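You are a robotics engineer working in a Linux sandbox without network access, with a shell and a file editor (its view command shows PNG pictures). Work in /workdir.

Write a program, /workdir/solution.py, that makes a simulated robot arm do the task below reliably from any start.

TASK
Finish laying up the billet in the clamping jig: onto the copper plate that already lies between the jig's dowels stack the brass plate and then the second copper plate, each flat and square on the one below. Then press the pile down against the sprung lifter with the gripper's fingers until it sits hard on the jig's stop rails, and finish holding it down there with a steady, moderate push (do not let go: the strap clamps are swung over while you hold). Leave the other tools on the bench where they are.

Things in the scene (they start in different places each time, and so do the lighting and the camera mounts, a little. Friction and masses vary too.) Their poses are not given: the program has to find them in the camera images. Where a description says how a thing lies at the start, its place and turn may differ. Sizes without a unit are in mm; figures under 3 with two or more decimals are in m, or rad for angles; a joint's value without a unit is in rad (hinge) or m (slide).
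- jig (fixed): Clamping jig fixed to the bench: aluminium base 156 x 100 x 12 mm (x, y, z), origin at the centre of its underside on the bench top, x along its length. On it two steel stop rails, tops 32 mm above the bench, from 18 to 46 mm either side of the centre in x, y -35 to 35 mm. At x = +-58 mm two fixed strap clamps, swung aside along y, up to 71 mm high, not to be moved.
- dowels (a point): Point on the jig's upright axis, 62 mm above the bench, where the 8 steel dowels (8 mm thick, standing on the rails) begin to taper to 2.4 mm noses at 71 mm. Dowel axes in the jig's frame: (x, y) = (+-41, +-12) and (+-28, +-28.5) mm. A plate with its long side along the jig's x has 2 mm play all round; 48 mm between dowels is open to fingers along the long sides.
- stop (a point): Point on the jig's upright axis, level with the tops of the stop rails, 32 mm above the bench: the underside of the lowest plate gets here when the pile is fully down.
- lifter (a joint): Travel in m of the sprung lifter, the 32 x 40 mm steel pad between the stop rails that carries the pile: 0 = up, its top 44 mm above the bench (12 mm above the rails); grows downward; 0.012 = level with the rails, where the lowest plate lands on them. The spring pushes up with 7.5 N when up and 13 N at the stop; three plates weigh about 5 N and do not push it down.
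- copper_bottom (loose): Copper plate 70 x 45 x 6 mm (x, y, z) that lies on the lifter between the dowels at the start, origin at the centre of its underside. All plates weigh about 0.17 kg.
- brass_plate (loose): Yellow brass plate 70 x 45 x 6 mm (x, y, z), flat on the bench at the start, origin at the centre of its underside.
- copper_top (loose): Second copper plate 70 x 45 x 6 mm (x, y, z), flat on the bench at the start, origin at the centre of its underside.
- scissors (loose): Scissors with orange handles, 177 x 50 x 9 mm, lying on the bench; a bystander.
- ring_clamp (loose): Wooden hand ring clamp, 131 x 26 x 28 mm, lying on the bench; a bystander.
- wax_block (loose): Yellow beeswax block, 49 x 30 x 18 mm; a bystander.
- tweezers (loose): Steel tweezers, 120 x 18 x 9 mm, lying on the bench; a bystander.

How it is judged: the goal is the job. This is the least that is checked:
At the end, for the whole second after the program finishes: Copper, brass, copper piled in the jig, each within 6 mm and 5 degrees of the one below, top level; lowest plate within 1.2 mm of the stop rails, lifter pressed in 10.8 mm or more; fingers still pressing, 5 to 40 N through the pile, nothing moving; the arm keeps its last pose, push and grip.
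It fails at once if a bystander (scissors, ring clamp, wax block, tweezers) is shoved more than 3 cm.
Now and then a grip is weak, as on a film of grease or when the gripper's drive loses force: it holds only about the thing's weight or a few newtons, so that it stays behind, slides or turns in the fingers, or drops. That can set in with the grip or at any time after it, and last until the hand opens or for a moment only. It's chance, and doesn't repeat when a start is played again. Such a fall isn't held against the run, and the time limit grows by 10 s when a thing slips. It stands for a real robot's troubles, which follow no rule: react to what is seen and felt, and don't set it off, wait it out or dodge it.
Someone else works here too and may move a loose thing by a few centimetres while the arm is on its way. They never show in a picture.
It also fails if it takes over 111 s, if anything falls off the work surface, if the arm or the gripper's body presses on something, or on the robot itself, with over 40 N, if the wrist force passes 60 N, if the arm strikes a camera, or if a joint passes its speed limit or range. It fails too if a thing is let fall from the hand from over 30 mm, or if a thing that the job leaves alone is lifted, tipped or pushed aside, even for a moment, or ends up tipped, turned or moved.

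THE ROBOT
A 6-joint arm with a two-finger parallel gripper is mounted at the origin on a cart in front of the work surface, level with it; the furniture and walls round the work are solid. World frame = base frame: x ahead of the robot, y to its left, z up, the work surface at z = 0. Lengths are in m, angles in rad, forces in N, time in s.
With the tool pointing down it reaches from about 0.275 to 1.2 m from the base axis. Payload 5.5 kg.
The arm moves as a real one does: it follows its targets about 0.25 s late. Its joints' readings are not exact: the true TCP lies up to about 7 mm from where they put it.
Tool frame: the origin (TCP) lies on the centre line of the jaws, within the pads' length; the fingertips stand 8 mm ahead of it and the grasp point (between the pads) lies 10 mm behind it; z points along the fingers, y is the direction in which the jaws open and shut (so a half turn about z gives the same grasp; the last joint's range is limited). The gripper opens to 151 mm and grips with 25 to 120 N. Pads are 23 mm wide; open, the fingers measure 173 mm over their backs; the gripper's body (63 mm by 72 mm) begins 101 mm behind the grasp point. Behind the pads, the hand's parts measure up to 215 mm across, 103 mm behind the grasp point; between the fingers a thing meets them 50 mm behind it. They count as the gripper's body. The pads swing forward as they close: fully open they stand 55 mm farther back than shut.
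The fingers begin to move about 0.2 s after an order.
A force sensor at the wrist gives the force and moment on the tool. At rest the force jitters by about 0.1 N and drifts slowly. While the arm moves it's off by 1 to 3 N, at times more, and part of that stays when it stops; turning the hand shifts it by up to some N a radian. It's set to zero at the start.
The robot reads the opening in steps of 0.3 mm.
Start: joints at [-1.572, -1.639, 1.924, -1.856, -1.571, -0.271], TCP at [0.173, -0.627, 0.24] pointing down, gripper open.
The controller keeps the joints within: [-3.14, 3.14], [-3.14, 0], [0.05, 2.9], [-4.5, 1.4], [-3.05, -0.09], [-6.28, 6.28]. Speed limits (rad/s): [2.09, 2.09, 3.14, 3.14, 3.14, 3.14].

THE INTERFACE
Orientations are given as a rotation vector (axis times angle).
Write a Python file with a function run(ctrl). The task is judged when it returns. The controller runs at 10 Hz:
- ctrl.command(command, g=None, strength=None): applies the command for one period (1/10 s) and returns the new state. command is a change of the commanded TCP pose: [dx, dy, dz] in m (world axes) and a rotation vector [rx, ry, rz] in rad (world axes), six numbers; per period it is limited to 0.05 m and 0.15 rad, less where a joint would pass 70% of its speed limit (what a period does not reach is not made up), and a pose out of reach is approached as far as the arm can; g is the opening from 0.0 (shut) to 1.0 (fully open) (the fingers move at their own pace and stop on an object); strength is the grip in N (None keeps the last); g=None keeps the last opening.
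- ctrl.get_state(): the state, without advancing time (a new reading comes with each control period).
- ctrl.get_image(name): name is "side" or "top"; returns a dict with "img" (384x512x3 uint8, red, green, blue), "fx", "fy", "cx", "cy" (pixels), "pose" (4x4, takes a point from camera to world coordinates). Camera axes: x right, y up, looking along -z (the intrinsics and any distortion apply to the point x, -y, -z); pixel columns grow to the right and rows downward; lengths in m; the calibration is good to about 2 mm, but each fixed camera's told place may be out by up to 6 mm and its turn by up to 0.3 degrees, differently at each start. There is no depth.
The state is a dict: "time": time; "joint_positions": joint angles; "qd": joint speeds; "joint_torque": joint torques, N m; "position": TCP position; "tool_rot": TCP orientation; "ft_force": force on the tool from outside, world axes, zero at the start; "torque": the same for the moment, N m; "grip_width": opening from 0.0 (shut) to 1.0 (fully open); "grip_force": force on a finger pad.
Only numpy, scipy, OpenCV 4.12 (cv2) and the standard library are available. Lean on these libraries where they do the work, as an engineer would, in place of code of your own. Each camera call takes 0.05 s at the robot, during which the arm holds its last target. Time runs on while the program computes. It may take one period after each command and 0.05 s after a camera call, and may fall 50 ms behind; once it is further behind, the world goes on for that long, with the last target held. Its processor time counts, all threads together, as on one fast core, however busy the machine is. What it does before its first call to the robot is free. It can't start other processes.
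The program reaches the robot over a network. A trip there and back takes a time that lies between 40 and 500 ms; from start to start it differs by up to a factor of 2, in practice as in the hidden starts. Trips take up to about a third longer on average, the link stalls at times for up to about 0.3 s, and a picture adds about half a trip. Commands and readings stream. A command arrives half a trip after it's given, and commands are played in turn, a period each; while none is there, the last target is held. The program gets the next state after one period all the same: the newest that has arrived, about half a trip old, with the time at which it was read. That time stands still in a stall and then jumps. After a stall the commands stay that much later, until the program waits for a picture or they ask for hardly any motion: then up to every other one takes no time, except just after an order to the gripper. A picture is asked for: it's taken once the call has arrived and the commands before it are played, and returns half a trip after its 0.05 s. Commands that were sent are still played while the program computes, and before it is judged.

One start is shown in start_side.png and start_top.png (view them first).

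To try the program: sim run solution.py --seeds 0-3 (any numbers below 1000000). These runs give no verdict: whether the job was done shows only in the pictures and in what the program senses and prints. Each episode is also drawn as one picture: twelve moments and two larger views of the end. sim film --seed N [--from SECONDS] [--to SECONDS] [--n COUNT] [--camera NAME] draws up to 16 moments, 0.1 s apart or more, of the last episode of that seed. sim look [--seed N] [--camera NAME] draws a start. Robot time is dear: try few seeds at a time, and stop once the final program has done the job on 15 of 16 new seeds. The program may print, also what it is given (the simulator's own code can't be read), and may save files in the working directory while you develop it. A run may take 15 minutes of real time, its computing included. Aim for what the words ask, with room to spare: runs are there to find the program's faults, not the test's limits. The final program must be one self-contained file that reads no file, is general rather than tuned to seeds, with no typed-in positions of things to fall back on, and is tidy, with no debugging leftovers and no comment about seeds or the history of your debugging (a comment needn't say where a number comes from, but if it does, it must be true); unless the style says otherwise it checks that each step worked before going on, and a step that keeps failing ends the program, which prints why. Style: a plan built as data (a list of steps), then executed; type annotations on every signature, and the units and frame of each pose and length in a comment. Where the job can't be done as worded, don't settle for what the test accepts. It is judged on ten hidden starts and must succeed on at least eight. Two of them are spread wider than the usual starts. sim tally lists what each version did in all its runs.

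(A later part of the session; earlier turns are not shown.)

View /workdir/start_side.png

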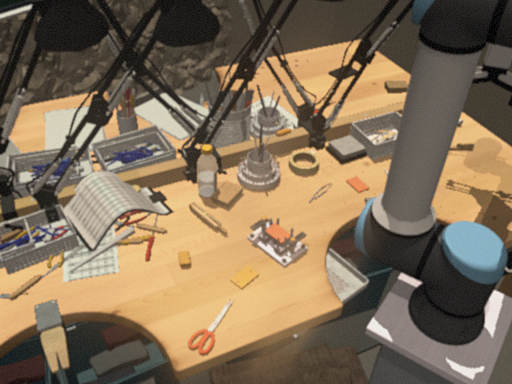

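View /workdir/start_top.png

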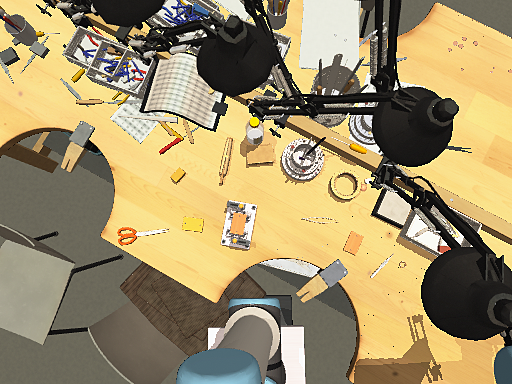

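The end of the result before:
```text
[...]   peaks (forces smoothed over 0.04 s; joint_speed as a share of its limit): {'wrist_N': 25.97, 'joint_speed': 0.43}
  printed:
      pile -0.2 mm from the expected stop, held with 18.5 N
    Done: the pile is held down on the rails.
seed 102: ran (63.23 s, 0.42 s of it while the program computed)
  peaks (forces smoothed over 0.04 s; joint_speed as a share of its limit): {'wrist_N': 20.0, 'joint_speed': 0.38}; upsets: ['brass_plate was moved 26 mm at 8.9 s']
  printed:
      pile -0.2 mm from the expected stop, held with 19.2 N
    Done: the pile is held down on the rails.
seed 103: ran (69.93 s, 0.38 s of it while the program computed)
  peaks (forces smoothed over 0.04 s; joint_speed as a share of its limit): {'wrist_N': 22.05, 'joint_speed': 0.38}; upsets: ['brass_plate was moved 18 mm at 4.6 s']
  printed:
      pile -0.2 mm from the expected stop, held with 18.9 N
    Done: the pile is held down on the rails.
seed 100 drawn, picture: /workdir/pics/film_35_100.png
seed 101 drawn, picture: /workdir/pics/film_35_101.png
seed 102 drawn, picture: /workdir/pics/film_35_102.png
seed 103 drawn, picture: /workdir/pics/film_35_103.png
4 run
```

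```bash
cd /workdir; sim run solution.py --seeds 104-109 | awk '/ s  [a-z]/{last=$0; next} /failed/{print last} {print}'
```

```text
seed 104: ran (80.74 s, 0.38 s of it while the program computed)
  peaks (forces smoothed over 0.04 s; joint_speed as a share of its limit): {'wrist_N': 24.0, 'joint_speed': 0.48}
  printed:
     18.1 s  pick brass
      failed: the plate slipped out of the fingers
      pile -0.2 mm from the expected stop, held with 19.0 N
    Done: the pile is held down on the rails.
seed 105: ran (68.01 s, 0.37 s of it while the program computed)
  peaks (forces smoothed over 0.04 s; joint_speed as a share of its limit): {'wrist_N': 19.33, 'joint_speed': 0.51}; upsets: ['brass_plate was moved 29 mm at 9.5 s']
  printed:
      pile -0.2 mm from the expected stop, held with 18.5 N
    Done: the pile is held down on the rails.
seed 106: ran (67.17 s, 0.27 s of it while the program computed)
  peaks (forces smoothed over 0.04 s; joint_speed as a share of its limit): {'wrist_N': 21.1, 'joint_speed': 0.44}
  printed:
      pile -0.2 mm from the expected stop, held with 18.1 N
    Done: the pile is held down on the rails.
seed 107: ran (70.95 s, 0.3 s of it while the program computed)
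  peaks (forces smoothed over 0.04 s; joint_speed as a share of its limit): {'wrist_N': 22.59, 'joint_speed': 0.49}
  printed:
     35.9 s  pick copper
      failed: the plate slipped out of the fingers
      pile -0.2 mm from the expected stop, held with 18.9 N
    Done: the pile is held down on the rails.
seed 108: ran (63.66 s, 0.34 s of it while the program computed)
  peaks (forces smoothed over 0.04 s; joint_speed as a share of its limit): {'wrist_N': 21.29, 'joint_speed': 0.43}; upsets: ['brass_plate was moved 27 mm at 4.4 s']
  printed:
      pile -0.2 mm from the expected stop, held with 18.5 N
    Done: the pile is held down on the rails.
seed 109: ran (67.78 s, 0.3 s of it while the program computed)
  peaks (forces smoothed over 0.04 s; joint_speed as a share of its limit): {'wrist_N': 23.04, 'joint_speed': 0.45}
  printed:
      pile -0.2 mm from the expected stop, held with 18.5 N
    Done: the pile is held down on the rails.
seed 104 drawn, picture: /workdir/pics/film_41_104.png
seed 105 drawn, picture: /workdir/pics/film_41_105.png
seed 106 drawn, picture: /workdir/pics/film_41_106.png
seed 107 drawn, picture: /workdir/pics/film_41_107.png
seed 108 drawn, picture: /workdir/pics/film_41_108.png
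seed 109 drawn, picture: /workdir/pics/film_41_109.png
6 run
```

```bash
cd /workdir; sim run solution.py --seeds 110-115 | awk '/ s  [a-z]/{last=$0; next} /failed/{print last} {print}'; sim tally | tail -5
python3 - <<'E'
import cv2,glob,numpy as np
t=[]
for s in range(100,116):
    a=cv2.imread(glob.glob(f'pics/film_*_{s}.png')[-1])[675:,600:]
    b=cv2.resize(a[170:320,245:395],None,fx=3,fy=3,interpolation=cv2.INTER_CUBIC); cv2.putText(b,str(s),(5,20),0,.7,(255,0,0),2); t.append(b)
cv2.imwrite('t.png',np.vstack([np.hstack(t[i:i+4]) for i in range(0,16,4)]))
E
```

View /workdir/t.png

```text
seed 110: ran (80.01 s, 0.38 s of it while the program computed)
  peaks (forces smoothed over 0.04 s; joint_speed as a share of its limit): {'wrist_N': 20.94, 'joint_speed': 0.45}
  printed:
     40.2 s  pick copper
      failed: the plate slipped out of the fingers
      pile -0.2 mm from the expected stop, held with 19.3 N
    Done: the pile is held down on the rails.
seed 111: ran (70.23 s, 0.39 s of it while the program computed)
  peaks (forces smoothed over 0.04 s; joint_speed as a share of its limit): {'wrist_N': 23.0, 'joint_speed': 0.46}
  printed:
      pile -0.2 mm from the expected stop, held with 18.6 N
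    Done: the pile is held down on the rails.
seed 112: ran (69.44 s, 0.42 s of it while the program computed)
  peaks (forces smoothed over 0.04 s; joint_speed as a share of its limit): {'wrist_N': 24.78, 'joint_speed': 0.38}
  printed:
      pile -0.2 mm from the expected stop, held with 19.0 N
    Done: the pile is held down on the rails.
seed 113: ran (63.26 s, 0.38 s of it while the program computed)
  peaks (forces smoothed over 0.04 s; joint_speed as a share of its limit): {'wrist_N': 20.93, 'joint_speed': 0.4}
  printed:
      pile -0.2 mm from the expected stop, held with 18.8 N
    Done: the pile is held down on the rails.
seed 114: ran (114.81 s, 0.3 s of it while the program computed)
  peaks (forces smoothed over 0.04 s; joint_speed as a share of its limit): {'wrist_N': 18.41, 'joint_speed': 0.43}
  printed:
     48.8 s  inspect copper
      failed: the plate sits askew in the fingers
     58.0 s  pick copper
      failed: the plate slipped out of the fingers
     76.1 s  inspect copper
      failed: the plate sits askew in the fingers
     93.7 s  inspect copper
      failed: the plate sits askew in the fingers
    111.5 s  inspect copper
      failed: the plate sits askew in the fingers
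    111.5 s  inspect copper
    Giving up: 'inspect copper' failed 4 times; the plate sits askew in the fingers.
seed 115: ran (71.98 s, 0.32 s of it while the program computed)
  peaks (forces smoothed over 0.04 s; joint_speed as a share of its limit): {'wrist_N': 32.11, 'joint_speed': 0.43}
  printed:
      pile -0.2 mm from the expected stop, held with 17.9 N
    Done: the pile is held down on the rails.
seed 110 drawn, picture: /workdir/pics/film_47_110.png
seed 111 drawn, picture: /workdir/pics/film_47_111.png
seed 112 drawn, picture: /workdir/pics/film_47_112.png
seed 113 drawn, picture: /workdir/pics/film_47_113.png
seed 114 drawn, picture: /workdir/pics/film_47_114.png
seed 115 drawn, picture: /workdir/pics/film_47_115.png
6 run
version 7, dev.py: 4 runs, on seeds 0-3; peak wrist force 28 N, highest fall 0 mm, largest shift of a thing to be left alone 0 mm
version 8, dev.py: 4 runs, on seeds 0-1,4-5; peak wrist force 32 N, highest fall 0 mm, largest shift of a thing to be left alone 0 mm
version 9, dev.py: 2 runs, on seeds 6-7; peak wrist force 20 N, highest fall 0 mm, largest shift of a thing to be left alone 0 mm
version 10, dev.py: 1 runs, on seeds 8; peak wrist force 29 N, highest fall 15 mm, largest shift of a thing to be left alone 0 mm
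version 11, solution.py as it stands: 16 runs, on seeds 100-115; peak wrist force 32 N, highest fall 0 mm, largest shift of a thing to be left alone 0 mm
```

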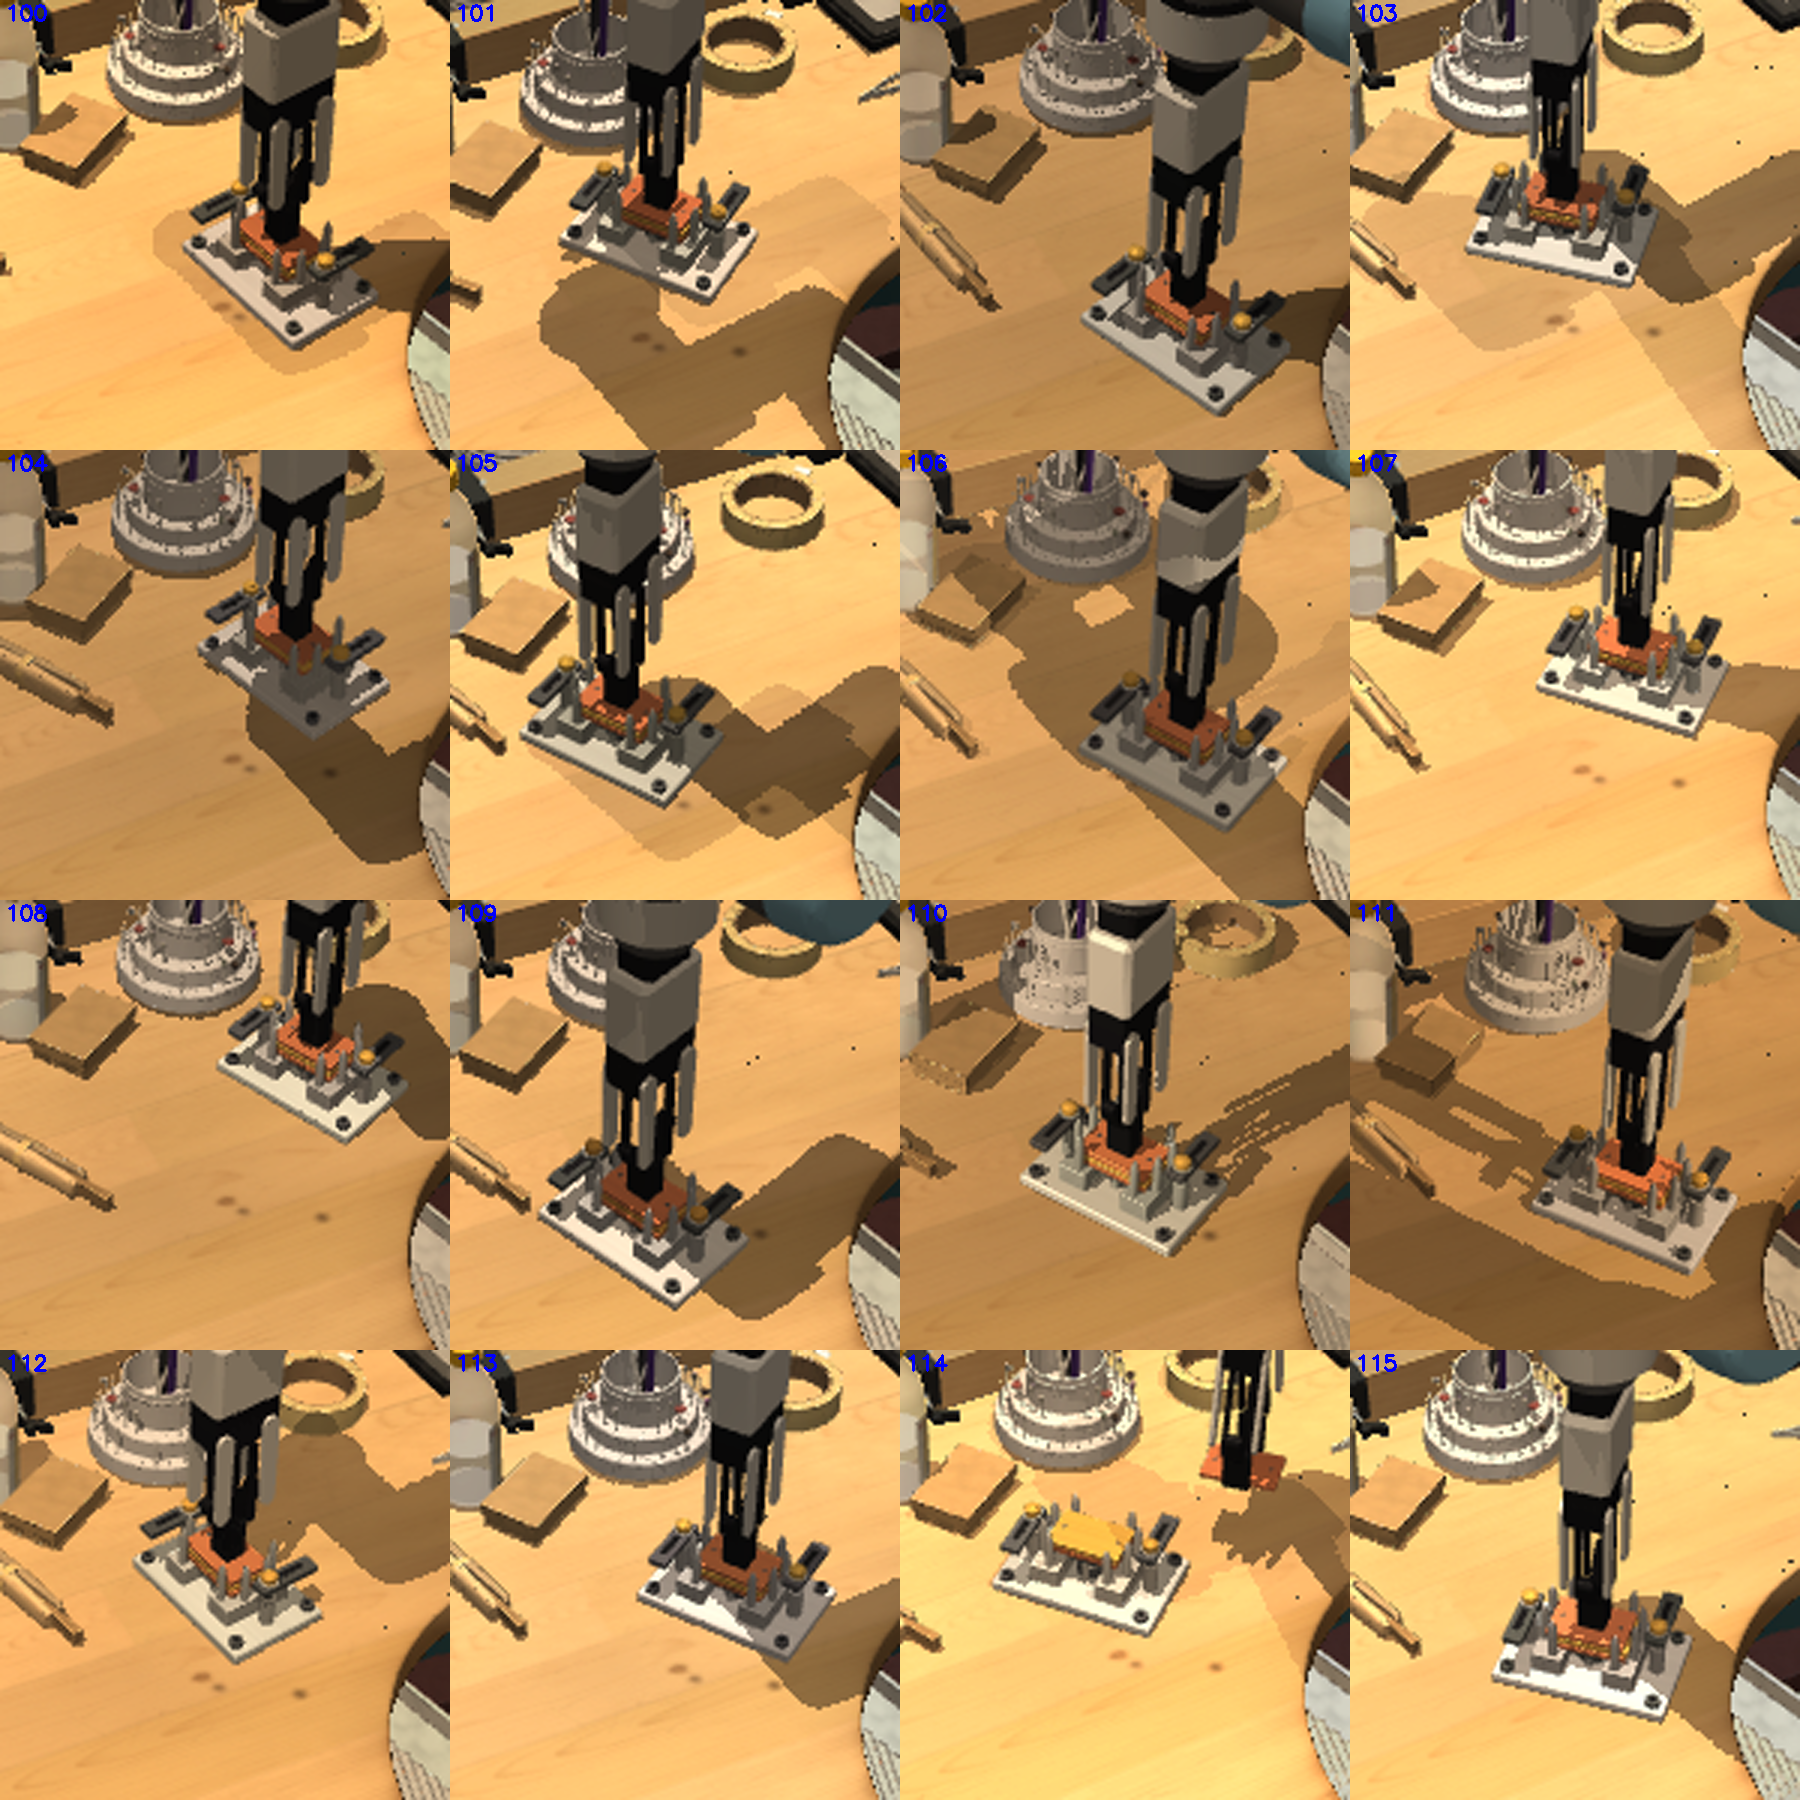

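```bash
cd /workdir; sim film --seed 114 --from 49 --to 52 --n 4 --camera side; f=$(ls -t pics/* | head -1); python3 -c "
import cv2,sys; a=cv2.imread('$f'); print(a.shape); cv2.imwrite('t.png',cv2.resize(a,None,fx=1.6,fy=1.6,interpolation=cv2.INTER_CUBIC))"; mkdir -p dev_files; mv data logs ex*.p* ev*.py v*.py lg.py pl.py pk.py mk.py ed.py off.py wrap.py dev.py probe.py jf.pkl o_*.png dev_files/; ls; sim tally | tail -1
```

View /workdir/t.png

```text
picture: /workdir/pics/part_0_114.png
(900, 1200, 3)
dev_files
pics
solution.py
start_side.png
start_top.png
t.png
version 11, solution.py as it stands: 16 runs, on seeds 100-115; peak wrist force 32 N, highest fall 0 mm, largest shift of a thing to be left alone 0 mm
```

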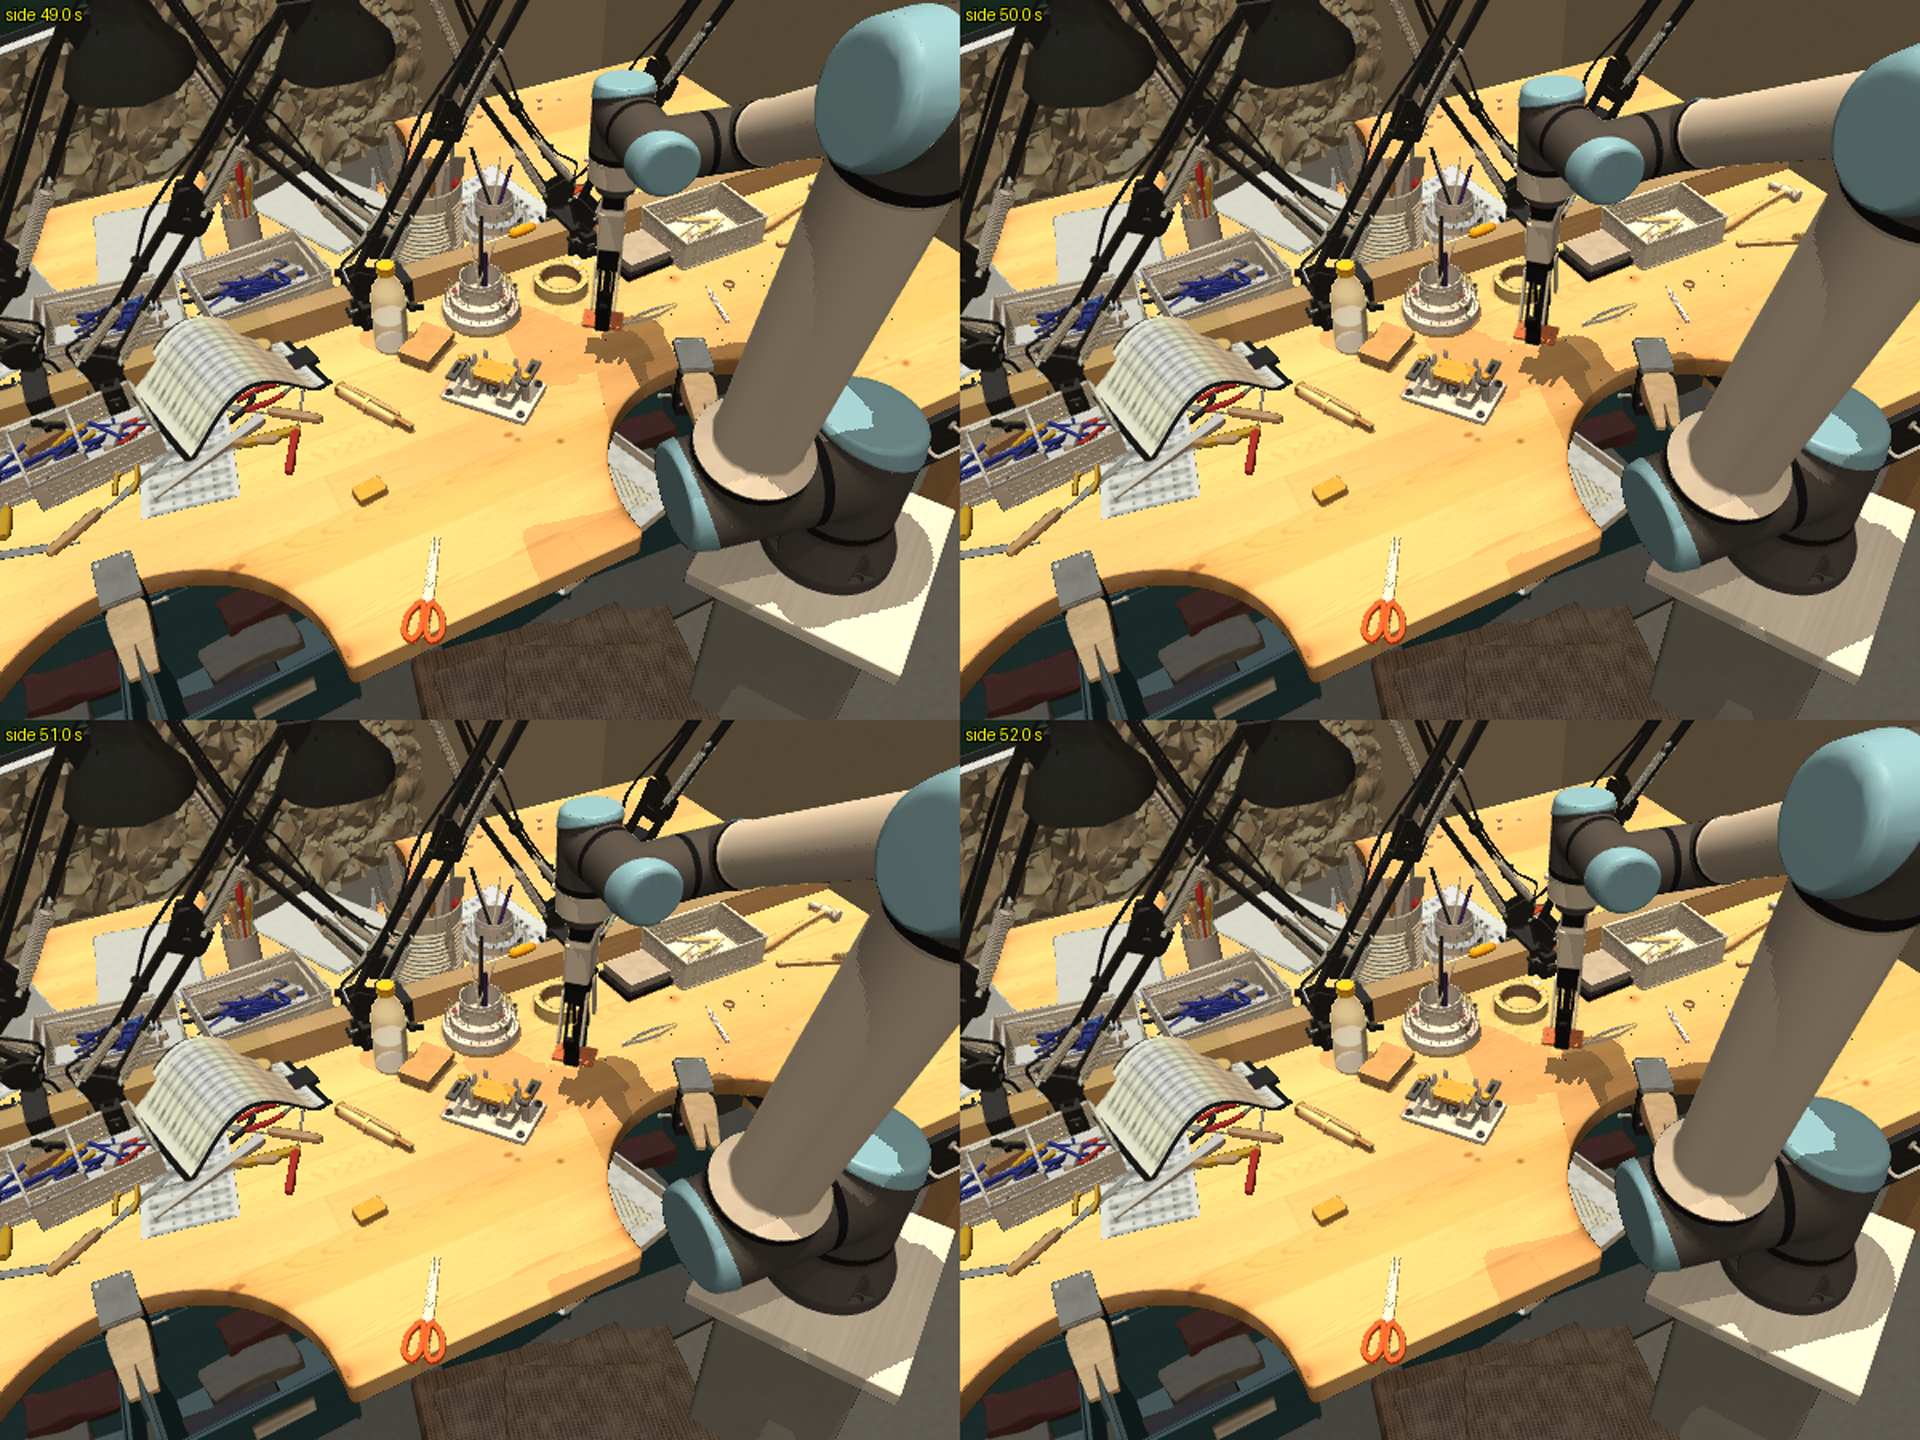

